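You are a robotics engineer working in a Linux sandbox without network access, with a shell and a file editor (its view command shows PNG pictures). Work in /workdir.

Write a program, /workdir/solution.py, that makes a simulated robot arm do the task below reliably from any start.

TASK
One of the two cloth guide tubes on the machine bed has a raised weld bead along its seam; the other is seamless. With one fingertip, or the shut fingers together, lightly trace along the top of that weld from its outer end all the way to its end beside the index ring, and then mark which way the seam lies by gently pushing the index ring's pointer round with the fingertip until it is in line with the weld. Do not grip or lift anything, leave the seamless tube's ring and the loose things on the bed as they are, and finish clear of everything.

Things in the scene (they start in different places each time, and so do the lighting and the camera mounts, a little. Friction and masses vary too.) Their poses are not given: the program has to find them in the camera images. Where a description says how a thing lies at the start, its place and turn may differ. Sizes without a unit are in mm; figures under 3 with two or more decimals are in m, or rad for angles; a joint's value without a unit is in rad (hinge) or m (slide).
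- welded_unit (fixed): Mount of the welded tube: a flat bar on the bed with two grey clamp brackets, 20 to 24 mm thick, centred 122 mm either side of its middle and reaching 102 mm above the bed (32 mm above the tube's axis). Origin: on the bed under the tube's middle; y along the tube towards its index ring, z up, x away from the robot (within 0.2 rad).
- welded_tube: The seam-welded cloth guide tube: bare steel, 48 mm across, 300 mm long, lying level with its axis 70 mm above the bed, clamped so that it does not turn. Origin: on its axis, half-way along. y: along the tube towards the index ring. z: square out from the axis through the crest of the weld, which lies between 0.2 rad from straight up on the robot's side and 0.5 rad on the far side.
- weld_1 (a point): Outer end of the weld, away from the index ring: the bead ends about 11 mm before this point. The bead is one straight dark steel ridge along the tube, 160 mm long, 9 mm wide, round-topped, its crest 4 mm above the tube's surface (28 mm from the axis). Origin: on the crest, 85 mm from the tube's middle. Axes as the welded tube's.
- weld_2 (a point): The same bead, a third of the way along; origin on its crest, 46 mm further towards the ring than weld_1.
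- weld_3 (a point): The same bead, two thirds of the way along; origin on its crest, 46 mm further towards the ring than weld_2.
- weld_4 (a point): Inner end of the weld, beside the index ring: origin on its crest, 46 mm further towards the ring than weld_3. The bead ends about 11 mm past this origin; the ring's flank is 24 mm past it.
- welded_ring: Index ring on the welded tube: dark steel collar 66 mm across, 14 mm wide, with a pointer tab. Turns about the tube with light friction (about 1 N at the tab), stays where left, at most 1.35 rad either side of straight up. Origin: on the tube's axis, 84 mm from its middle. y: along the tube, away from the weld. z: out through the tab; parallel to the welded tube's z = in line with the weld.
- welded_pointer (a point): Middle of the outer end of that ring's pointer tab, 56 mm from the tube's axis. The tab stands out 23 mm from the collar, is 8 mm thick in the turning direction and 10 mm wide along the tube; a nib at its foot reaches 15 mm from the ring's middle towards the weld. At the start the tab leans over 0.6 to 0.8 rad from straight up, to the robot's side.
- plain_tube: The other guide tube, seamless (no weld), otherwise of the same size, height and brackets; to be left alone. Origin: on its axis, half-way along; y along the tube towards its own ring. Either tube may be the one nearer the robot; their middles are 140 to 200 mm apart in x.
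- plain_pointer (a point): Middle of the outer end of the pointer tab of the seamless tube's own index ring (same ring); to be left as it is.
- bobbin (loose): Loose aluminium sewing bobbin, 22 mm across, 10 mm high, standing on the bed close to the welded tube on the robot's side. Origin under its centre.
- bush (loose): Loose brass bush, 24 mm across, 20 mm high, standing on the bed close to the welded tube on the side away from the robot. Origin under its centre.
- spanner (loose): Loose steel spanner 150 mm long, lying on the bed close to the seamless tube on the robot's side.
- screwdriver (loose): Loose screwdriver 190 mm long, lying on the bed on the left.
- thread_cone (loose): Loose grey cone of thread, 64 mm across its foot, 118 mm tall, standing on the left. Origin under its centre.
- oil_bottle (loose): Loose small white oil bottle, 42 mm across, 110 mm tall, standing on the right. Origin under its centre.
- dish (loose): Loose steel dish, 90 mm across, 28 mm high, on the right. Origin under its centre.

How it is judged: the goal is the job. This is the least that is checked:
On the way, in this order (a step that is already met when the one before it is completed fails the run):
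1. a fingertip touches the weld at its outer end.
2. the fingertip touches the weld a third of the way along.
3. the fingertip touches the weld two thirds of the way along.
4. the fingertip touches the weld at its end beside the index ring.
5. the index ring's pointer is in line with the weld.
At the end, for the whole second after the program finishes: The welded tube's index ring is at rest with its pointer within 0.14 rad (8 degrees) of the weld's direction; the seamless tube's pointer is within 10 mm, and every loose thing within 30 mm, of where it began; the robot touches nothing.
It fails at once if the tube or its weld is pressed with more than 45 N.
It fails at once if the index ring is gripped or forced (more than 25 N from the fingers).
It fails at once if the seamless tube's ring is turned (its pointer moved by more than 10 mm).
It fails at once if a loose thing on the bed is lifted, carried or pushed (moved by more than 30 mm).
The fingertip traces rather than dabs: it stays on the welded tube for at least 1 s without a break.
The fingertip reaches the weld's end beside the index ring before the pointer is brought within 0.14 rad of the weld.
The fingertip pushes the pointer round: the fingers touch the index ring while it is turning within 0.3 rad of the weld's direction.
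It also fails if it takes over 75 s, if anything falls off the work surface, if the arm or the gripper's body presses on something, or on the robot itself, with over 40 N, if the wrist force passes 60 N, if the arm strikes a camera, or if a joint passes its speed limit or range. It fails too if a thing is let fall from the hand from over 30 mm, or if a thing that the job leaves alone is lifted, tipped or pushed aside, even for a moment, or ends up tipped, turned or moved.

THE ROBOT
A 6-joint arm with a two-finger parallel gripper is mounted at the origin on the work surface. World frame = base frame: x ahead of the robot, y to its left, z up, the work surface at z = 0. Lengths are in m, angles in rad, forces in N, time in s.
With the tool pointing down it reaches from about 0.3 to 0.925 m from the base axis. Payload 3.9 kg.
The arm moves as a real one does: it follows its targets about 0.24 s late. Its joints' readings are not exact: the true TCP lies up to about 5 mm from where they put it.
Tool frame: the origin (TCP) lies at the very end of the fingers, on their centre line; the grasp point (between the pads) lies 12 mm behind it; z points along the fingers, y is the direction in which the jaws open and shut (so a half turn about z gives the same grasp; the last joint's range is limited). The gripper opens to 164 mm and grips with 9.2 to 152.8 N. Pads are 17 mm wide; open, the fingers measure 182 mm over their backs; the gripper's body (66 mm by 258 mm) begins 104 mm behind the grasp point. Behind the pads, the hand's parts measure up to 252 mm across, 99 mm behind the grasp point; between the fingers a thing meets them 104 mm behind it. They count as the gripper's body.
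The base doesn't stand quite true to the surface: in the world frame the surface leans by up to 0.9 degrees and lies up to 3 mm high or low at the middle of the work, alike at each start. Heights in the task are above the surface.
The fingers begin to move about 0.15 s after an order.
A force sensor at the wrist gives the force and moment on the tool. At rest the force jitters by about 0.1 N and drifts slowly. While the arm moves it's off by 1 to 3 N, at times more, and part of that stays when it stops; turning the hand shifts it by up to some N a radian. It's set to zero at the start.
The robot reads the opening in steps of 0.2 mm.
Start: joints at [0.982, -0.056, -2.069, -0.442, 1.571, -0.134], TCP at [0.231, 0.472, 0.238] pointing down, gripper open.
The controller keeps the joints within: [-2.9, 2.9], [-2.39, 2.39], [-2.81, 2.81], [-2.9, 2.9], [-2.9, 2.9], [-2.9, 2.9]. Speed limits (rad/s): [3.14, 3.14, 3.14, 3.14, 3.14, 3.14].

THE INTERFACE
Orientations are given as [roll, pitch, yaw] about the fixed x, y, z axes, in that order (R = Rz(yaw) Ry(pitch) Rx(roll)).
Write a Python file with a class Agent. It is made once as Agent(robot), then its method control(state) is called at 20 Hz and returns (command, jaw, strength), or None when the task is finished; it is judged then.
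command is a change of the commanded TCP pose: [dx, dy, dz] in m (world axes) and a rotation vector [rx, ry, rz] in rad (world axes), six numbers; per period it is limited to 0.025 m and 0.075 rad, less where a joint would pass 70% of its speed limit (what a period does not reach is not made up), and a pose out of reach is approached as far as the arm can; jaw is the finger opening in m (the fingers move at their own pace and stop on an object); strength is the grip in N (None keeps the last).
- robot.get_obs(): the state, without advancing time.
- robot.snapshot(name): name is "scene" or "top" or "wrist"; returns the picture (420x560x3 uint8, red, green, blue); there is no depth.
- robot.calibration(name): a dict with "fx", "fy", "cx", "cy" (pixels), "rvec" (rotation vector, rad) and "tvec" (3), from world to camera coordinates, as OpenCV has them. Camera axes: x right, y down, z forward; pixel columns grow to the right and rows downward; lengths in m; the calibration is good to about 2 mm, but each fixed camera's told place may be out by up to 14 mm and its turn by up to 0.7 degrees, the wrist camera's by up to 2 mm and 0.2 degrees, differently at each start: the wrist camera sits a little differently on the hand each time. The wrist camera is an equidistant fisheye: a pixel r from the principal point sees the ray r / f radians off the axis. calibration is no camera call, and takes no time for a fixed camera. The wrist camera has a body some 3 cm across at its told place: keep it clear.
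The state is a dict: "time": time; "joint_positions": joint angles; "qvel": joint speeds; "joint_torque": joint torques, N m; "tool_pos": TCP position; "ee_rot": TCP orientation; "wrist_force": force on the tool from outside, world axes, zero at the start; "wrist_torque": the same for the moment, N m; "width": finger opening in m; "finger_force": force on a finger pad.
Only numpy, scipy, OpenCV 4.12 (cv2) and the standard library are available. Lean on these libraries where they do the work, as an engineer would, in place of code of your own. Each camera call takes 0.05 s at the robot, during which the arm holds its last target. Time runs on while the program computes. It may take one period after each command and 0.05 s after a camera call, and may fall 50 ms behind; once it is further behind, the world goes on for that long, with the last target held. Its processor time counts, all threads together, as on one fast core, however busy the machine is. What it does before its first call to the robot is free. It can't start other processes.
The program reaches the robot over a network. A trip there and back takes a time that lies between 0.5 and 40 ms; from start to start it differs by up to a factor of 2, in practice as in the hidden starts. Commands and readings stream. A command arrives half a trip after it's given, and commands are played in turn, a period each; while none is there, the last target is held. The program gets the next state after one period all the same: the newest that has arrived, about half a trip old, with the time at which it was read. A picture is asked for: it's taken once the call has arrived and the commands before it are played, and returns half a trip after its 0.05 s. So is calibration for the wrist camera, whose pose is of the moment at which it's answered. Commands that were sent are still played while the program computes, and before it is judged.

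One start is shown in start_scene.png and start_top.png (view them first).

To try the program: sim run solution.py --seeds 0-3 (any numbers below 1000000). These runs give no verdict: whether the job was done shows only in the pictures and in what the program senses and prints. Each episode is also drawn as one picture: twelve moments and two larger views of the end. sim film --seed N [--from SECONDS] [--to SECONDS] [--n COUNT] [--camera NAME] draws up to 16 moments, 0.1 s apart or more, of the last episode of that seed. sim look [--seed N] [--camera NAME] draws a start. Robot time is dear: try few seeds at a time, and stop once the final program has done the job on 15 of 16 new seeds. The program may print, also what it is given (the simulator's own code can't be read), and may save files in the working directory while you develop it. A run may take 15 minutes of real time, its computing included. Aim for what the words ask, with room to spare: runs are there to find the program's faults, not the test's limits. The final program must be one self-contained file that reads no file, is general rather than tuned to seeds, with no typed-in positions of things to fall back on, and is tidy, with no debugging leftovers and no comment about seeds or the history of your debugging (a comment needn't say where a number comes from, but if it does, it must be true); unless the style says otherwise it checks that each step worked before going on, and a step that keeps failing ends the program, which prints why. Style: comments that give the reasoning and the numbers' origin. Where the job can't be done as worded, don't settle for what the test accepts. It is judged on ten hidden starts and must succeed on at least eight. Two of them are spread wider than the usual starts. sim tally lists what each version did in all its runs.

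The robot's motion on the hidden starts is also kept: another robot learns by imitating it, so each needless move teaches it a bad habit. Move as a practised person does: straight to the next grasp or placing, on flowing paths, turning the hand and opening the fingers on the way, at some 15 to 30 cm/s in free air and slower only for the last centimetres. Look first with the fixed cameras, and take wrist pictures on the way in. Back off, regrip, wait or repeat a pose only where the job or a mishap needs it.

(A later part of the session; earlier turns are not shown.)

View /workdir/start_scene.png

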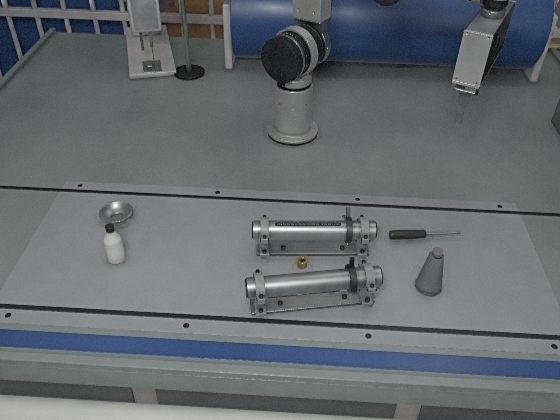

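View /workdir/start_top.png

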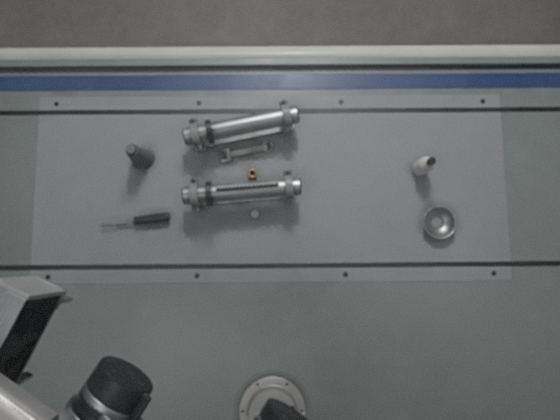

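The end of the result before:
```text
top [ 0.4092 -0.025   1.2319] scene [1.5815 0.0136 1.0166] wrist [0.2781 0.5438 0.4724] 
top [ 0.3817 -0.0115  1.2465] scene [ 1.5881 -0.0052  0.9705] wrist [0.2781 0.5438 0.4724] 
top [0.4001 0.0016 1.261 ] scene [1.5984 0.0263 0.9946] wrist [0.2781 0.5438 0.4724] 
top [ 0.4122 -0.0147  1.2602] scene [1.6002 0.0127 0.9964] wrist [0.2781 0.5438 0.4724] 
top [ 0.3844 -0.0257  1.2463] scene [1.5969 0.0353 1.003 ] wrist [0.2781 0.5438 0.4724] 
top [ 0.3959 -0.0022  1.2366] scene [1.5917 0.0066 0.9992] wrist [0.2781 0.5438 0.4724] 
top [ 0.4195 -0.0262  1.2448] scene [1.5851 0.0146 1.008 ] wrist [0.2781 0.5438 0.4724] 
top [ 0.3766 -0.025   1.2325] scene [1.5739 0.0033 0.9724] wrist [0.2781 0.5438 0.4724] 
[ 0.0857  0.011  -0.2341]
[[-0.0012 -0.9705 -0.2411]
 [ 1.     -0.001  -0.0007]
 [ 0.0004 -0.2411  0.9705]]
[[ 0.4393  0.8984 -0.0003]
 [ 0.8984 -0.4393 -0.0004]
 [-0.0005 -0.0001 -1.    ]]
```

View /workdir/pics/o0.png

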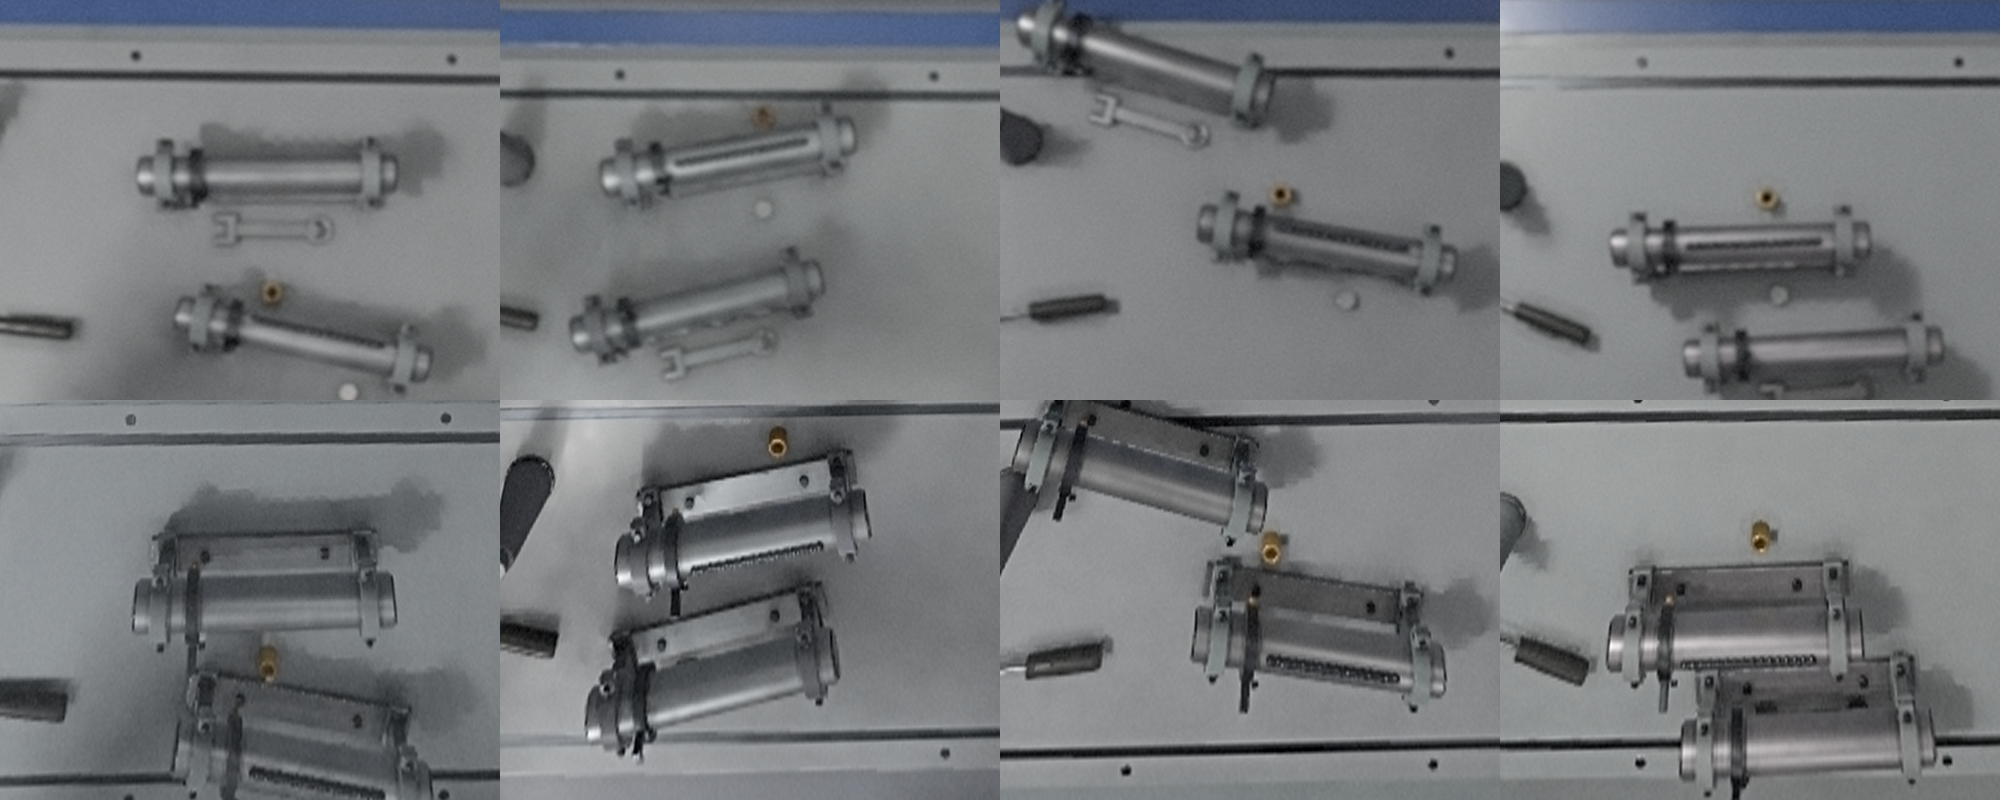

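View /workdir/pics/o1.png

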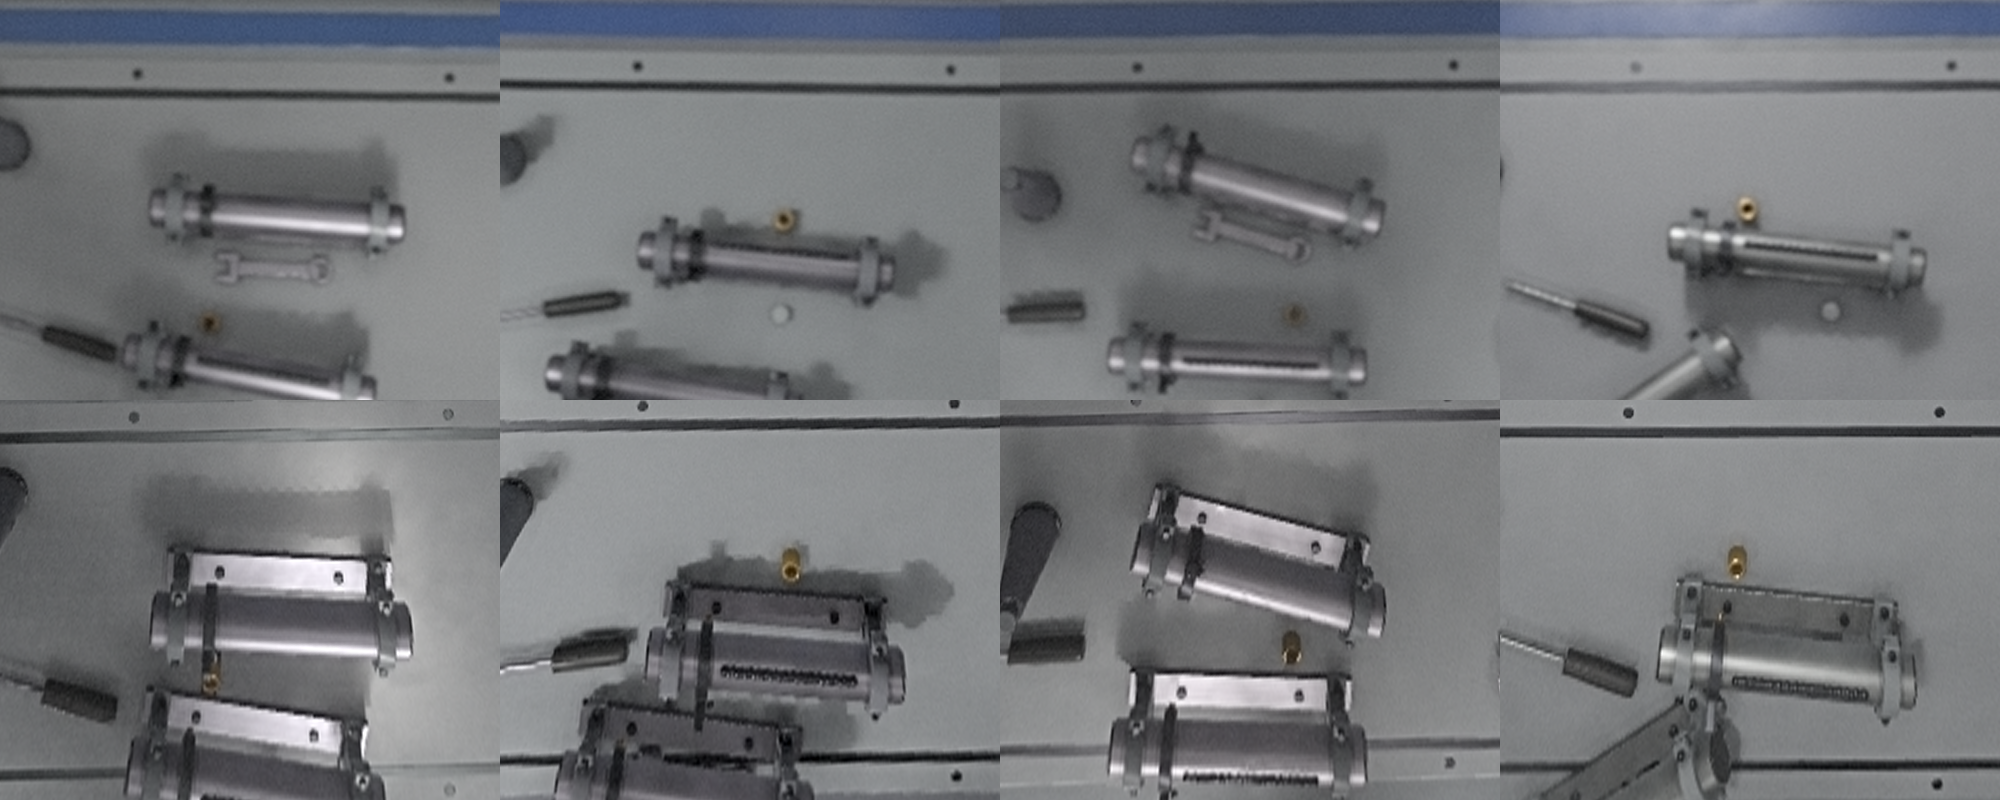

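```bash
cd /workdir; cat > coarse.py <<'E'
import numpy as np, cv2
from scipy.spatial.transform import Rotation
from scipy import ndimage
AXIS_H=0.07
class View:
    def __init__(s,img,c,fisheye=False):
        s.rgb=img; s.grey=cv2.cvtColor(img,cv2.COLOR_RGB2GRAY).astype('f4')
        s.log=np.log(s.grey+10)
        s.R=Rotation.from_rotvec(c['rvec']).as_matrix(); s.t=np.asarray(c['tvec'],float)
        s.f=np.array([c['fx'],c['fy']]); s.c=np.array([c['cx'],c['cy']]); s.fisheye=fisheye
    @property
    def eye(s): return -s.R.T@s.t
    def project(s,P):
        Q=P@s.R.T+s.t
        if not s.fisheye: return Q[...,:2]/Q[...,2:]*s.f+s.c
        r=np.hypot(Q[...,0],Q[...,1])[...,None]+1e-12
        return Q[...,:2]/r*np.arctan2(r,Q[...,2:])*s.f+s.c
    def sample(s,P,img=None):
        return cv2.remap(s.log if img is None else img,s.project(P).astype('f4'),None,cv2.INTER_LINEAR,borderMode=cv2.BORDER_REPLICATE)
def Rz(a): return Rotation.from_euler('z',a).as_matrix()
CELL=0.003
def band(a): return cv2.GaussianBlur(a,(0,0),0.7)-cv2.GaussianBlur(a,(0,0),3)
def template(yaw):
    hx=int((0.15*abs(np.sin(yaw))+0.05)/CELL); hy=int((0.15*np.cos(yaw)+0.03)/CELL)
    X,Y=np.meshgrid(np.arange(-hx*3-1,hx*3+2)*CELL/3,np.arange(-hy*3-1,hy*3+2)*CELL/3,indexing='ij')
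    u=X*np.cos(yaw)+Y*np.sin(yaw); v=-X*np.sin(yaw)+Y*np.cos(yaw)
    T=np.zeros(X.shape,'f4')
    m=(abs(u)<0.024)&(abs(v)<0.15); T[m]=(0.25-0.85*(u/0.024)**2)[m]
    T[(abs(u)<0.032)&(abs(abs(v)-0.122)<0.011)]=0
    T[(abs(u)<0.033)&(abs(v-0.084)<0.007)]=-0.8
    return band(cv2.resize(T,(2*hy+1,2*hx+1),interpolation=cv2.INTER_AREA))
YAWS=np.arange(-0.8,0.801,0.04)
TEMPL=[template(a) for a in YAWS]
def find_tubes(top):
    xs=np.arange(0.15,1.05,CELL); ys=np.arange(-0.5,0.55,CELL)
    X,Y=np.meshgrid(xs,ys,indexing='ij')
    im=band(top.sample(np.stack([X,Y,0*X+AXIS_H+0.005],-1)))
    S=np.zeros((len(YAWS),)+im.shape,'f4')
    for k,T in enumerate(TEMPL):
        a,b=T.shape[0]//2,T.shape[1]//2
        S[k,a:-a,b:-b]=cv2.matchTemplate(im,T,cv2.TM_CCOEFF_NORMED)
    out=[]
    for n in range(3):
        k,i,j=np.unravel_index(S.argmax(),S.shape)
        out.append((xs[i],ys[j],YAWS[k],S[k,i,j]))
        u=(X-xs[i])*np.cos(YAWS[k])+(Y-ys[j])*np.sin(YAWS[k])
        S[:,(abs(u)<0.06)&(abs(Y-ys[j])<0.3)]=0
    return out
if __name__=='__main__':
    import pickle,time
    for i in range(8):
        d=pickle.load(open(f'data/s{i}.pkl','rb'))
        t=time.process_time(); o=find_tubes(View(d['top'],d['top_c'])); print(i,np.round(o,3).tolist(),time.process_time()-t)
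E
python3 coarse.py
```

```text
0 [[0.672, 0.028, 0.0, 0.619], [0.471, -0.011, -0.2, 0.53], [0.954, -0.011, 0.0, 0.474]] 0.14746669099999998
1 [[0.51, 0.112, 0.24, 0.589], [0.69, 0.076, 0.16, 0.457], [0.786, 0.121, 0.0, 0.445]] 0.11916456799999997
2 [[0.582, -0.038, -0.2, 0.541], [0.363, 0.109, 0.0, 0.486], [0.363, -0.269, 0.0, 0.456]] 0.1182316590000001
3 [[0.459, -0.026, 0.04, 0.657], [0.354, -0.284, 0.0, 0.452], [0.801, -0.284, 0.0, 0.45]] 0.11626557599999998
4 [[0.618, 0.019, -0.08, 0.701], [0.786, 0.1, 0.0, 0.461], [0.78, -0.272, 0.0, 0.42]] 0.115261689
5 [[0.564, 0.031, -0.12, 0.59], [0.39, -0.098, 0.0, 0.452], [0.939, -0.005, 0.0, 0.45]] 0.09874822800000005
6 [[0.654, 0.043, -0.28, 0.577], [0.444, 0.067, -0.04, 0.472], [0.798, -0.278, 0.0, 0.463]] 0.08905354700000001
7 [[0.351, -0.278, 0.0, 0.468], [0.756, -0.293, 0.0, 0.439], [0.876, 0.322, 0.0, 0.435]] 0.08465709900000018
```

```bash
cd /workdir; cat > v1.py <<'E'
from coarse import *
import pickle
L={0:[[0.672, 0.028, 0.0],[0.471, -0.011, -0.2]],1:[[0.51, 0.112, 0.24],[0.69, 0.076, 0.16]],2:[[0.582, -0.038, -0.2]],3:[[0.459, -0.026, 0.04],[0.587,0.06,0.03]],4:[[0.618, 0.019, -0.08]],5:[[0.564, 0.031, -0.12]],6:[[0.654, 0.043, -0.28],[0.444, 0.067, -0.04]],7:[[0.576,-0.005,-0.11]]}
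U,V=np.meshgrid(np.arange(0.07,-0.07,-0.0007),np.arange(0.19,-0.19,-0.0007),indexing='ij')
ims=[]
for i,l in L.items():
    d=pickle.load(open(f'data/s{i}.pkl','rb')); v=View(d['top'],d['top_c'])
    for x,y,a in l:
        ims.append(v.sample(np.stack([U,V,0*U],-1)@Rz(a).T+[x,y,0.075],v.rgb))
m=np.mean(ims,0).astype('u1')
ims+= [m,m,m]
cv2.imwrite('pics/a.png',np.vstack([np.hstack(ims[k:k+3]) for k in range(0,15,3)])[...,::-1])
E
python3 v1.py
```

View /workdir/pics/a.png

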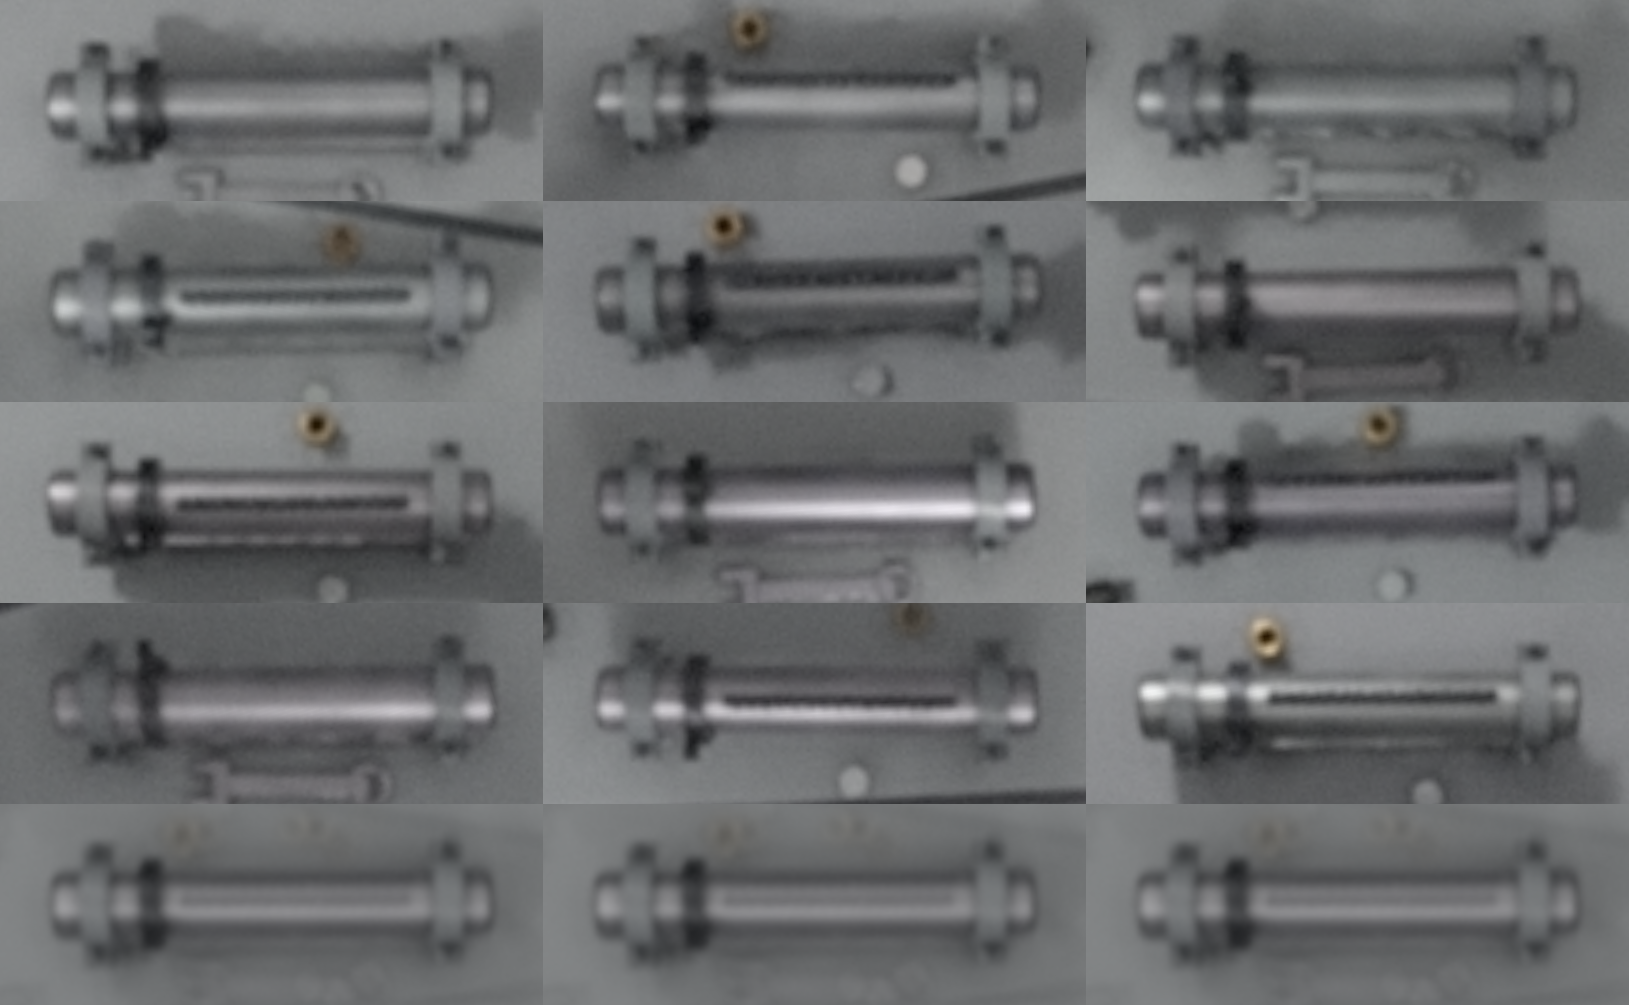

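```bash
cd /workdir; python3 - <<'E'
s=open('coarse.py').read()
a=s.index('CELL=0.003'); 
s=s[:a]+'''CELL=0.003
def along(a): return cv2.GaussianBlur(a,(0,0),0.6)-cv2.GaussianBlur(a,(0,0),sigmaX=3,sigmaY=0.6)
def template():
    u,v=np.meshgrid(np.arange(-46,47)*0.001,np.arange(-169,170)*0.001,indexing='ij')
    T=np.zeros(u.shape,'f4')
    m=(abs(u)<0.024)&(abs(v)<0.15); T[m]=(0.2-0.7*(u/0.024)**2)[m]
    T[m&(abs(v)>0.146)]=-0.5
    T[(abs(u)<0.032)&(abs(abs(v)-0.122)<0.014)]=-0.3
    T[(abs(u)<0.032)&(abs(abs(v)-0.122)<0.010)]=0
    T[np.hypot(abs(u)-0.036,abs(v)-0.122)<0.006]=-0.6
    T[(abs(u)<0.033)&(abs(v-0.084)<0.007)]=-0.8
    return along(cv2.resize(T,None,fx=1/3,fy=1/3,interpolation=cv2.INTER_AREA))
T=template()
def find_tubes(top):
    U,V=np.meshgrid(np.arange(-0.4,0.4,CELL),np.arange(-0.48,0.48,CELL),indexing='ij')
    G=np.stack([U,V,0*U],-1)
    c=[]
    for a in np.arange(-0.8,0.801,0.04):
        P=G@Rz(a).T+[0.6,0,0.075]
        S=cv2.matchTemplate(along(top.sample(P)),T,cv2.TM_CCOEFF_NORMED)
        for i,j in np.argwhere((S==cv2.dilate(S,np.ones((15,15))))&(S>0.2)):
            p=P[i+T.shape[0]//2,j+T.shape[1]//2]
            c.append((p[0],p[1],a,S[i,j]))
    c.sort(key=lambda q:-q[3]); out=[]
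    for q in c:
        if all(abs(q[0]-o[0])>0.08 or abs(q[1]-o[1])>0.3 for o in out): out.append(q)
        if len(out)==3: break
    return out
if __name__=='__main__':
    import pickle,time
    cv2.setNumThreads(1)
    for i in range(8):
        d=pickle.load(open(f'data/s{i}.pkl','rb'))
        t=time.process_time(); o=find_tubes(View(d['top'],d['top_c'])); print(i,np.round(o,3).tolist(),time.process_time()-t)
'''
open('coarse.py','w').write(s)
E
python3 coarse.py
```

```text
0 [[0.474, -0.014, -0.2, 0.58], [0.673, 0.03, 0.04, 0.531], [0.603, -0.439, -0.8, 0.47]] 0.424725378
1 [[0.513, 0.112, 0.24, 0.63], [0.691, 0.074, 0.2, 0.598], [0.335, 0.121, -0.08, 0.436]] 0.407090371
2 [[0.586, -0.04, -0.16, 0.563], [0.362, 0.108, 0.0, 0.4], [0.356, -0.27, 0.0, 0.394]] 0.39215573599999987
3 [[0.459, -0.027, 0.04, 0.636], [0.584, 0.06, 0.0, 0.554], [0.612, -0.439, -0.8, 0.499]] 0.39896473499999985
4 [[0.431, 0.052, -0.16, 0.67], [0.618, 0.017, -0.08, 0.635], [0.343, -0.269, 0.04, 0.414]] 0.40779557399999966
5 [[0.565, 0.03, -0.08, 0.633], [0.412, 0.14, -0.16, 0.523], [0.342, -0.269, -0.04, 0.416]] 0.3922765240000001
6 [[0.446, 0.066, -0.04, 0.646], [0.658, 0.043, -0.28, 0.598], [0.342, -0.28, -0.08, 0.437]] 0.2773196699999998
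7 [[0.574, -0.006, -0.12, 0.5], [0.382, 0.2, 0.6, 0.495], [0.732, 0.338, 0.64, 0.42]] 0.24978270299999972
```

```bash
cd /workdir; mkdir -p looks; for s in $(seq 10 59); do for c in top scene; do f=$(sim look --seed $s --camera $c | sed 's/picture: //'); mv $f looks/${c}_$s.png; done; done; ls looks | wc -l
cat > mk.py <<'E'
# dev only: rough calibrations for the look pictures, from the bed's screw holes
from coarse import *
import pickle
d=pickle.load(open('data/s3.pkl','rb'))
def blobs(img):
    g=np.log(cv2.cvtColor(img,cv2.COLOR_RGB2GRAY).astype('f4')+10); g=cv2.GaussianBlur(g,(0,0),1.6)
    a=cv2.Sobel(g,-1,2,0);b=cv2.Sobel(g,-1,0,2);c=cv2.Sobel(g,-1,1,1)
    return np.clip((a+b)/2-np.sqrt((a-b)**2/4+c*c),0,None)
def peak(B,p,r):
    x,y=np.round(p).astype(int)
    if x<r or y<r or x>559-r: return None
    w=B[y-r:y+r+1,x-r:x+r+1]; i,j=np.unravel_index(w.argmax(),w.shape)
    return np.array([x-r+j,y-r+i],float) if w.max()>0.05 else None
def locate(img,px):
    B=blobs(img); D=cv2.GaussianBlur(cv2.dilate(np.minimum(B,.15),np.ones((7,7))),(0,0),2); D=np.pad(D,80)
    q=np.round(px).astype(int)+80
    S=sum(D[y-35:y+36,x-35:x+36] for x,y in q); i,j=np.unravel_index(S.argmax(),S.shape)
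    return [peak(B,p+[j-35,i-35],8) for p in px]
px=np.array([[56,103],[198,103],[341,102],[483,101],[48,277],[197,275],[345,274],[494,273]],float)
v=View(d['top'],d['top_c']); q=np.array(locate(d['top'],px))
r=np.c_[(q-v.c)/v.f,np.ones(8)]@v.R; H=v.eye-r*(v.eye[2]/r[:,2:]); print(H.round(3))
rng=np.random.default_rng(0)
for s in range(10,60):
    o={}
    for n in('top','scene'):
        img=cv2.imread(f'looks/{n}_{s}.png')[...,::-1].copy(); c=dict(d[n+'_c'])
        q=locate(img,View(img,c).project(H)); k=[i for i in range(8) if q[i] is not None]
        from scipy.optimize import least_squares
        def f(p):
            w=View(img[:2,:2],dict(c,rvec=c['rvec']+p[:3],tvec=c['tvec']+p[3:])); return np.r_[(w.project(H[k])-np.array([q[i] for i in k])).ravel(),p/0.02]
        p=least_squares(f,np.zeros(6),loss='soft_l1').x
        o[n]=img;o[n+'_c']=dict(c,rvec=c['rvec']+p[:3],tvec=c['tvec']+p[3:]+rng.normal(0,0.006,3))
    pickle.dump(o,open(f'data/s{s}.pkl','wb'))
E
python3 mk.py
python3 - <<'E'
s=open('/workdir/coarse.py').read()
a=s.index('def find_tubes'); 
s=s[:a]+'''def find_tubes(top):
    U,V=np.meshgrid(np.arange(-0.36,0.36,CELL),np.arange(-0.45,0.45,CELL),indexing='ij')
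    G=np.stack([U,V,0*U],-1)
    c=[]
    h=T.shape[1]//2
    T1=T.copy();T1[:,h:]=0;T2=T-T1
    for a in np.arange(-0.4,0.401,0.04):
        P=G@Rz(a).T+[0.6,0,0.075]
        im=np.tanh(along(top.sample(P))/0.12)
        S=np.sqrt(np.prod([np.clip(cv2.matchTemplate(im,t/abs(t).sum(),cv2.TM_CCORR),0,None) for t in (T1,T2)],0))
        for i,j in np.argwhere((S==cv2.dilate(S,np.ones((15,15))))&(S>0.05)):
            p=P[i+T.shape[0]//2,j+T.shape[1]//2]
            c.append((p[0],p[1],a,S[i,j]))
    c.sort(key=lambda q:-q[3]); out=[]
    for q in c:
        if all(abs(q[0]-o[0])>0.08 or abs(q[1]-o[1])>0.3 for o in out): out.append(q)
        if len(out)==3: break
    return out
def bead_score(view,x,y,a):
    best=0
    U,V=np.meshgrid(np.arange(-0.05,0.05,0.0015),np.arange(-0.125,0.095,0.0015),indexing='ij')
    for da in (-0.04,-0.02,0,0.02,0.04):
        im=view.sample(np.stack([U,V,0*U],-1)@Rz(a+da).T+[x,y,0.094])
        rip=abs(im-cv2.blur(im,(7,1)))
        rip=cv2.blur(rip,(9,3))
        m=cv2.blur(im,(9,3)); dark=np.minimum(m[:-10],m[10:])-m[5:-5]
        best=np.maximum(best,[np.percentile(rip,45,axis=1).max(),np.percentile(dark,45,axis=1).max(),np.percentile(np.sqrt(rip[5:-5]*np.clip(dark,0,None)),45,axis=1).max()])
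    return best
if __name__=='__main__':
    import pickle,time
    cv2.setNumThreads(1); ims=[]
    for i in [*range(8),*range(10,60)]:
        d=pickle.load(open(f'data/s{i}.pkl','rb')); top=View(d['top'],d['top_c']); sc=View(d['scene'],d['scene_c'])
        t=time.process_time(); o=find_tubes(top); print(i,end=' ')
        im=d['top'].copy()
        for k,q in enumerate(o[:2]):
            print(np.round(q,2),bead_score(top,*q[:3]).round(2)[1],bead_score(sc,*q[:3]).round(2),end=' | ')
            p=top.project(np.array([[0,-.17,0],[0,.17,0]])@Rz(q[2]).T+[q[0],q[1],.07]).astype(int)
            for pp in p: cv2.circle(im,tuple(map(int,pp)),2,[(255,0,0),(0,255,0)][k],-1)
        im=im[70:280,140:370].copy(); cv2.putText(im,str(i),(2,14),0,.5,(255,255,0)); ims.append(im)
        print(round(o[2][3],2) if len(o)>2 else '')
    ims+=[ims[0]*0]*6
    cv2.imwrite('pics/a.png',np.vstack([np.hstack(ims[k:k+8]) for k in range(0,64,8)])[...,::-1])
'''
open('/workdir/coarse.py','w').write(s)
E
python3 coarse.py
```

View /workdir/pics/a.png

```text
100
0 [ 0.67  0.03 -0.    0.35] 0.16 [0.02 0.08 0.03] | [ 0.47 -0.01 -0.2   0.32] 0.25 [0.05 0.39 0.11] | 0.12
1 [0.51 0.11 0.24 0.36] 0.12 [0.02 0.23 0.06] | [0.69 0.07 0.2  0.36] 0.28 [0.1  0.49 0.17] | 0.1
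2 [ 0.59 -0.04 -0.16  0.35] 0.22 [0.09 0.32 0.17] | [ 0.8   0.17 -0.24  0.26] 0.23 [0.05 0.25 0.07] | 0.15
3 [ 0.46 -0.03  0.04  0.35] 0.31 [0.01 0.19 0.04] | [0.59 0.06 0.04 0.35] 0.29 [0.09 0.28 0.14] | 0.07
4 [ 0.62  0.02 -0.08  0.38] 0.19 [0.02 0.01 0.01] | [ 0.43  0.05 -0.16  0.37] 0.25 [0.07 0.63 0.15] | 0.12
5 [ 0.57  0.03 -0.08  0.42] 0.27 [0.1  0.65 0.22] | [ 0.41  0.14 -0.16  0.38] 0.04 [0.02 0.01 0.01] | 0.16
6 [ 0.45  0.06 -0.04  0.31] 0.37 [0.08 0.49 0.18] | [ 0.66  0.04 -0.28  0.28] 0.15 [0.02 0.03 0.02] | 0.11
7 [ 0.57 -0.01 -0.08  0.33] 0.51 [0.07 0.06 0.06] | [0.38 0.2  0.36 0.16] 0.0 [0.02 0.   0.  ] | 0.11
Traceback (most recent call last):
  File "/workdir/mk.py", line 20, in <module>
    v=View(d['top'],d['top_c']); q=np.array(locate(d['top'],px))
                                   ~~~~~~~~^^^^^^^^^^^^^^^^^^^^^
ValueError: setting an array element with a sequence. The requested array has an inhomogeneous shape after 1 dimensions. The detected shape was (8,) + inhomogeneous part.
Traceback (most recent call last):
  File "/workdir/coarse.py", line 66, in <module>
    d=pickle.load(open(f'data/s{i}.pkl','rb')); top=View(d['top'],d['top_c']); sc=View(d['scene'],d['scene_c'])
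                  ~~~~^^^^^^^^^^^^^^^^^^^^^^^
FileNotFoundError: [Errno 2] No such file or directory: 'data/s10.pkl'
```

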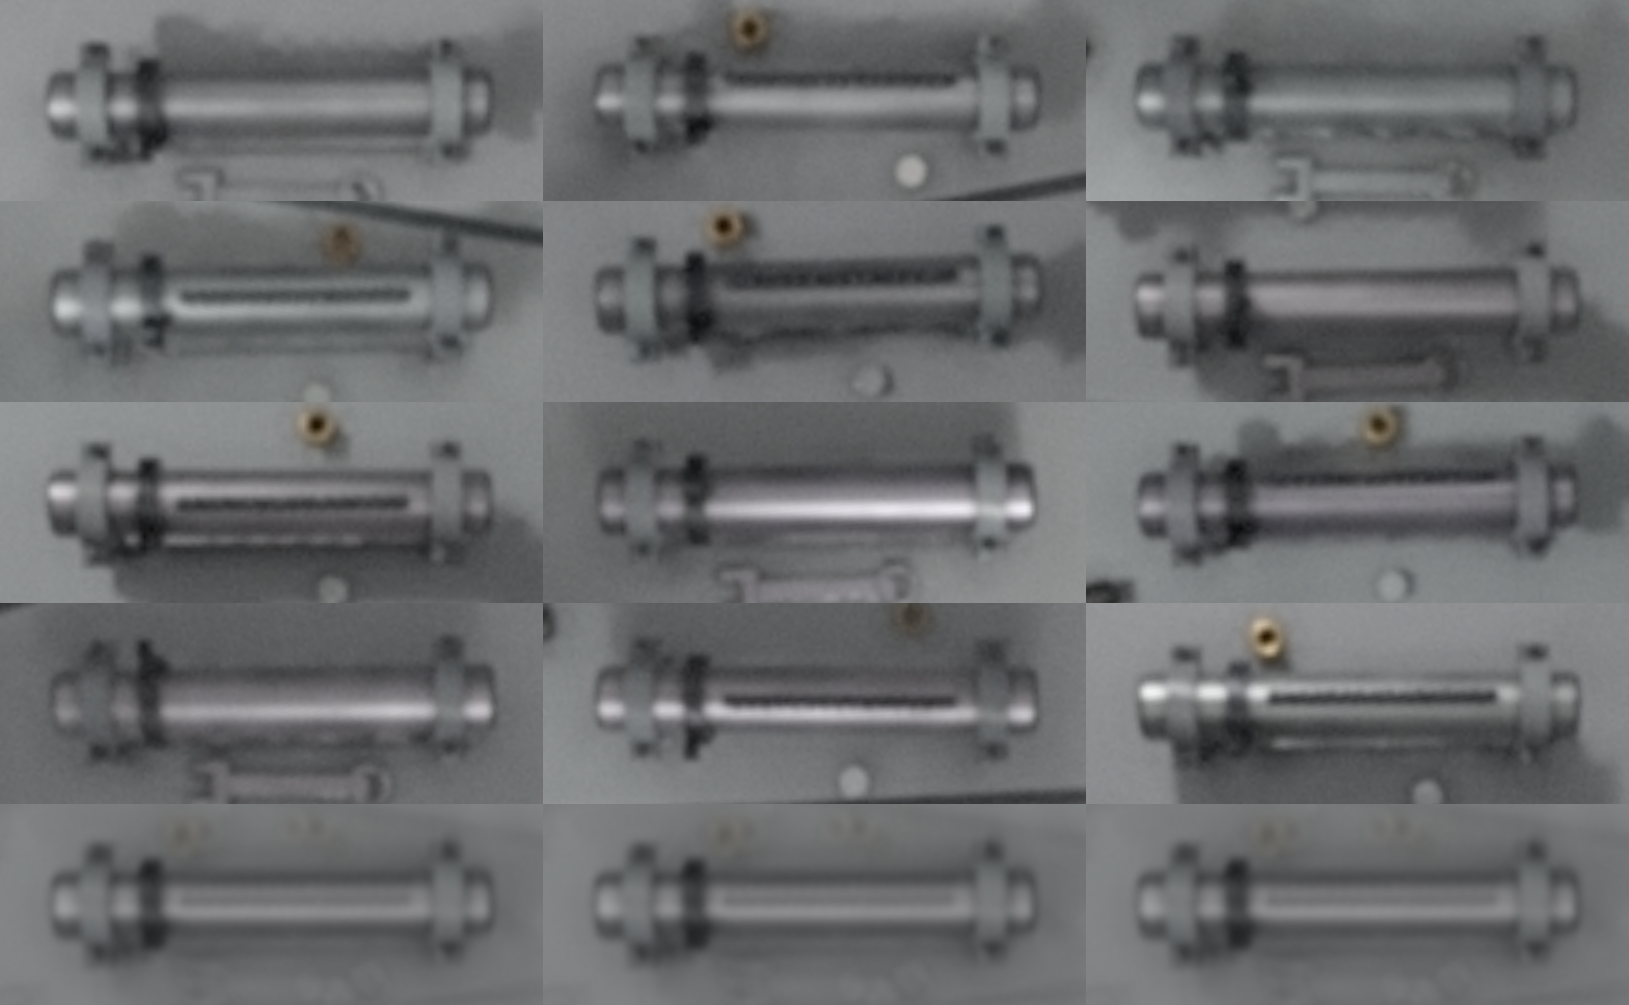

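```bash
cd /workdir; sed -i "s#data/s3.pkl#data/s5.pkl#; s/w.max()>0.05/w.max()>0.03/" mk.py; python3 mk.py && python3 coarse.py
```

View /workdir/pics/a.png

```text
[[ 0.831  0.595  0.   ]
 [ 0.824  0.196  0.   ]
 [ 0.82  -0.2    0.   ]
 [ 0.816 -0.6    0.   ]
 [ 0.338  0.61   0.   ]
 [ 0.369  0.201  0.   ]
 [ 0.344 -0.198  0.   ]
 [ 0.34  -0.592  0.   ]]
0 [ 0.67  0.03 -0.    0.35] 0.16 [0.02 0.08 0.03] | [ 0.47 -0.01 -0.2   0.32] 0.25 [0.05 0.39 0.11] | 0.12
1 [0.51 0.11 0.24 0.36] 0.12 [0.02 0.23 0.06] | [0.69 0.07 0.2  0.36] 0.28 [0.1  0.49 0.17] | 0.1
2 [ 0.59 -0.04 -0.16  0.35] 0.22 [0.09 0.32 0.17] | [ 0.8   0.17 -0.24  0.26] 0.23 [0.05 0.25 0.07] | 0.15
3 [ 0.46 -0.03  0.04  0.35] 0.31 [0.01 0.19 0.04] | [0.59 0.06 0.04 0.35] 0.29 [0.09 0.28 0.14] | 0.07
4 [ 0.62  0.02 -0.08  0.38] 0.19 [0.02 0.01 0.01] | [ 0.43  0.05 -0.16  0.37] 0.25 [0.07 0.63 0.15] | 0.12
5 [ 0.57  0.03 -0.08  0.42] 0.27 [0.1  0.65 0.22] | [ 0.41  0.14 -0.16  0.38] 0.04 [0.02 0.01 0.01] | 0.16
6 [ 0.45  0.06 -0.04  0.31] 0.37 [0.08 0.49 0.18] | [ 0.66  0.04 -0.28  0.28] 0.15 [0.02 0.03 0.02] | 0.11
7 [ 0.57 -0.01 -0.08  0.33] 0.51 [0.07 0.06 0.06] | [0.38 0.2  0.36 0.16] 0.0 [0.02 0.   0.  ] | 0.11
10 [ 0.71 -0.01  0.16  0.35] 0.18 [0.02 0.03 0.02] | [ 0.55  0.04 -0.16  0.32] 0.22 [0.06 0.41 0.12] | 0.07
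11 [ 0.67  0.05 -0.32  0.37] 0.13 [0.02 0.03 0.02] | [ 0.48  0.11 -0.2   0.37] 0.3 [0.1  0.86 0.24] | 0.12
12 [0.49 0.05 0.08 0.42] 0.22 [0.02 0.21 0.06] | [ 0.68 -0.07 -0.12  0.37] 0.43 [0.11 0.49 0.22] | 0.14
13 [ 0.7   0.05 -0.12  0.34] 0.36 [0.08 0.69 0.21] | [0.55 0.09 0.04 0.33] 0.17 [0.03 0.21 0.04] | 0.07
14 [0.47 0.01 0.32 0.42] 0.28 [0.02 0.09 0.03] | [0.59 0.09 0.12 0.41] 0.31 [0.08 0.2  0.12] | 0.09
15 [ 0.49  0.02 -0.2   0.33] 0.37 [0.12 0.37 0.19] | [ 0.7  -0.04  0.16  0.29] 0.29 [0.02 0.3  0.06] | 0.11
16 [ 0.56 -0.02 -0.08  0.4 ] 0.36 [0.1  0.   0.01] | [0.43 0.02 0.16 0.39] 0.2 [0.01 0.18 0.04] | 0.09
17 [ 0.5  -0.   -0.04  0.37] 0.18 [0.11 0.35 0.13] | [ 0.66 -0.01 -0.24  0.35] 0.11 [0.04 0.09 0.03] | 0.09
18 [ 0.48  0.   -0.36  0.38] 0.15 [0.02 0.04 0.02] | [ 0.61  0.08 -0.2   0.33] 0.35 [0.11 0.63 0.23] | 0.1
19 [ 0.46  0.02 -0.    0.35] 0.25 [0.01 0.16 0.04] | [ 0.66 -0.09 -0.2   0.32] 0.43 [0.1  0.56 0.21] | 0.11
20 [ 0.59 -0.06 -0.    0.33] 0.21 [0.03 0.   0.01] | [ 0.46 -0.05 -0.04  0.29] 0.18 [0.01 0.   0.  ] | 0.11
21 [ 0.54 -0.03 -0.2   0.32] 0.14 [0.08 0.03 0.05] | [ 0.69  0.11 -0.    0.24] 0.22 [0.05 0.02 0.02] | 0.1
22 [0.69 0.07 0.08 0.3 ] 0.24 [0.06 0.06 0.06] | [ 0.52 -0.04  0.2   0.29] 0.16 [0.01 0.28 0.06] | 0.1
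23 [ 0.5   0.06 -0.16  0.35] 0.34 [0.07 0.07 0.05] | [ 0.67  0.09 -0.2   0.31] 0.23 [0.04 0.23 0.06] | 0.11
24 [ 0.6   0.08 -0.04  0.43] 0.45 [0.13 0.66 0.28] | [0.49 0.02 0.08 0.41] 0.21 [0.01 0.19 0.04] | 0.1
25 [ 0.52 -0.01 -0.04  0.36] 0.28 [0.09 0.93 0.19] | [ 0.7  -0.09 -0.08  0.33] 0.3 [0.05 0.33 0.08] | 0.1
26 [ 0.68 -0.01 -0.04  0.34] 0.17 [0.03 0.01 0.01] | [ 0.52 -0.04  0.04  0.33] 0.21 [0.1  0.55 0.22] | 0.09
27 [ 0.69 -0.08 -0.08  0.33] 0.24 [0.1  0.33 0.16] | [ 0.49 -0.01 -0.2   0.32] 0.16 [0.03 0.08 0.04] | 0.11
28 [ 0.61  0.08 -0.2   0.38] 0.32 [0.08 0.28 0.13] | [0.76 0.   0.16 0.35] 0.23 [0.02 0.27 0.06] | 0.09
29 [ 0.51 -0.06 -0.12  0.37] 0.35 [0.1  0.49 0.21] | [ 0.67 -0.1  -0.28  0.35] 0.22 [0.04 0.26 0.09] | 0.13
30 [0.52 0.04 0.04 0.38] 0.27 [0.12 0.95 0.18] | [ 0.69  0.03 -0.24  0.33] 0.23 [0.06 0.06 0.03] | 0.09
31 [ 0.53 -0.04  0.12  0.36] 0.07 [0.01 0.13 0.03] | [ 0.65 -0.19 -0.04  0.32] 0.2 [0.09 0.39 0.13] | 0.09
32 [0.49 0.   0.24 0.4 ] 0.24 [0.05 0.02 0.02] | [ 0.62  0.09 -0.08  0.36] 0.17 [0.03 0.01 0.01] | 0.12
33 [ 0.68  0.01 -0.12  0.33] 0.12 [0.09 0.63 0.16] | [ 0.47 -0.01 -0.2   0.31] 0.07 [0.02 0.1  0.03] | 0.1
34 [ 0.77  0.03 -0.    0.35] 0.3 [0.01 0.32 0.06] | [ 0.59 -0.06  0.04  0.33] 0.35 [0.1  0.25 0.16] | 0.09
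35 [ 0.43 -0.05 -0.12  0.35] 0.14 [0.03 0.01 0.01] | [ 0.56 -0.18  0.16  0.32] 0.16 [0.13 1.   0.27] | 0.08
36 [ 0.46 -0.08 -0.04  0.33] 0.12 [0.08 0.13 0.1 ] | [ 0.7  -0.02 -0.12  0.31] 0.19 [0.02 0.23 0.05] | 0.09
37 [ 0.67 -0.13  0.08  0.37] 0.37 [0.09 0.52 0.21] | [ 0.52 -0.02 -0.4   0.35] 0.25 [0.04 0.19 0.05] | 0.13
38 [ 0.62 -0.02  0.04  0.33] 0.31 [0.14 0.23 0.17] | [ 0.83 -0.16 -0.2   0.26] 0.19 [0.02 0.22 0.06] | 0.08
39 [ 0.47  0.06 -0.24  0.4 ] 0.21 [0.02 0.15 0.05] | [ 0.6   0.14 -0.12  0.34] 0.28 [0.07 0.2  0.12] | 0.11
40 [ 0.44 -0.01 -0.04  0.36] 0.23 [0.01 0.08 0.03] | [ 0.58  0.09 -0.16  0.33] 0.19 [0.09 0.53 0.2 ] | 0.08
41 [ 0.48 -0.03  0.12  0.31] 0.38 [0.07 0.08 0.07] | [ 0.7  -0.07 -0.16  0.24] 0.14 [0.03 0.27 0.06] | 0.11
42 [0.69 0.1  0.2  0.23] 0.25 [0.06 0.19 0.07] | [ 0.56 -0.02  0.08  0.23] 0.34 [0.09 0.1  0.06] | 0.09
43 [ 0.64 -0.04  0.12  0.39] 0.19 [0.03 0.26 0.07] | [ 0.48 -0.09  0.12  0.38] 0.23 [0.07 0.25 0.12] | 0.12
44 [ 0.48 -0.13  0.2   0.41] 0.42 [0.12 0.29 0.19] | [ 0.66  0.05 -0.2   0.39] 0.27 [0.02 0.24 0.06] | 0.12
45 [ 0.51 -0.07  0.12  0.43] 0.26 [0.1  0.7  0.21] | [ 0.71  0.02 -0.12  0.28] 0.19 [0.02 0.03 0.03] | 0.11
46 [ 0.51 -0.07  0.04  0.4 ] 0.19 [0.07 0.49 0.13] | [ 0.71 -0.05  0.32  0.37] 0.3 [0.02 0.11 0.03] | 0.1
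47 [ 0.72 -0.03  0.24  0.4 ] 0.17 [0.06 0.36 0.1 ] | [ 0.54  0.12 -0.16  0.36] 0.3 [0.12 0.45 0.24] | 0.12
48 [0.53 0.03 0.04 0.38] 0.36 [0.08 0.34 0.17] | [ 0.69  0.01 -0.16  0.37] 0.24 [0.02 0.1  0.04] | 0.11
49 [ 0.51 -0.01  0.04  0.39] 0.28 [0.11 0.84 0.22] | [ 0.7  -0.08 -0.04  0.39] 0.22 [0.01 0.3  0.06] | 0.1
50 [ 0.58 -0.07  0.2   0.34] 0.26 [0.08 0.47 0.16] | [ 0.74 -0.1  -0.    0.31] 0.39 [0.04 0.03 0.02] | 0.12
51 [ 0.7   0.01 -0.12  0.4 ] 0.15 [0.07 0.46 0.15] | [ 0.52 -0.07 -0.12  0.32] 0.15 [0.02 0.   0.  ] | 0.09
52 [ 0.47  0.07 -0.28  0.4 ] 0.17 [0.02 0.09 0.04] | [ 0.57  0.01 -0.2   0.35] 0.44 [0.1  0.64 0.24] | 0.12
53 [0.53 0.03 0.2  0.4 ] 0.24 [0.02 0.28 0.07] | [0.66 0.05 0.16 0.36] 0.4 [0.1  0.66 0.24] | 0.09
54 [ 0.59 -0.05 -0.    0.33] 0.26 [0.09 0.   0.  ] | [ 0.45 -0.   -0.    0.3 ] 0.12 [0.03 0.01 0.01] | 0.09
55 [ 0.69 -0.06 -0.12  0.41] 0.16 [0.07 0.46 0.15] | [0.51 0.11 0.4  0.33] 0.16 [0.03 0.28 0.07] | 0.12
56 [ 0.53 -0.05  0.08  0.41] 0.43 [0.08 0.61 0.18] | [ 0.68 -0.03  0.12  0.36] 0.11 [0.03 0.38 0.1 ] | 0.06
57 [ 0.6   0.01 -0.08  0.38] 0.2 [0.08 0.6  0.19] | [ 0.78 -0.16  0.04  0.37] 0.13 [0.02 0.09 0.04] | 0.09
58 [ 0.68  0.04 -0.16  0.33] 0.16 [0.14 0.95 0.32] | [0.46 0.08 0.08 0.29] 0.08 [0.04 0.01 0.01] | 0.1
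59 [ 0.65 -0.13 -0.08  0.39] 0.35 [0.08 0.15 0.11] | [ 0.49  0.   -0.08  0.38] 0.29 [0.02 0.32 0.06] | 0.11
```

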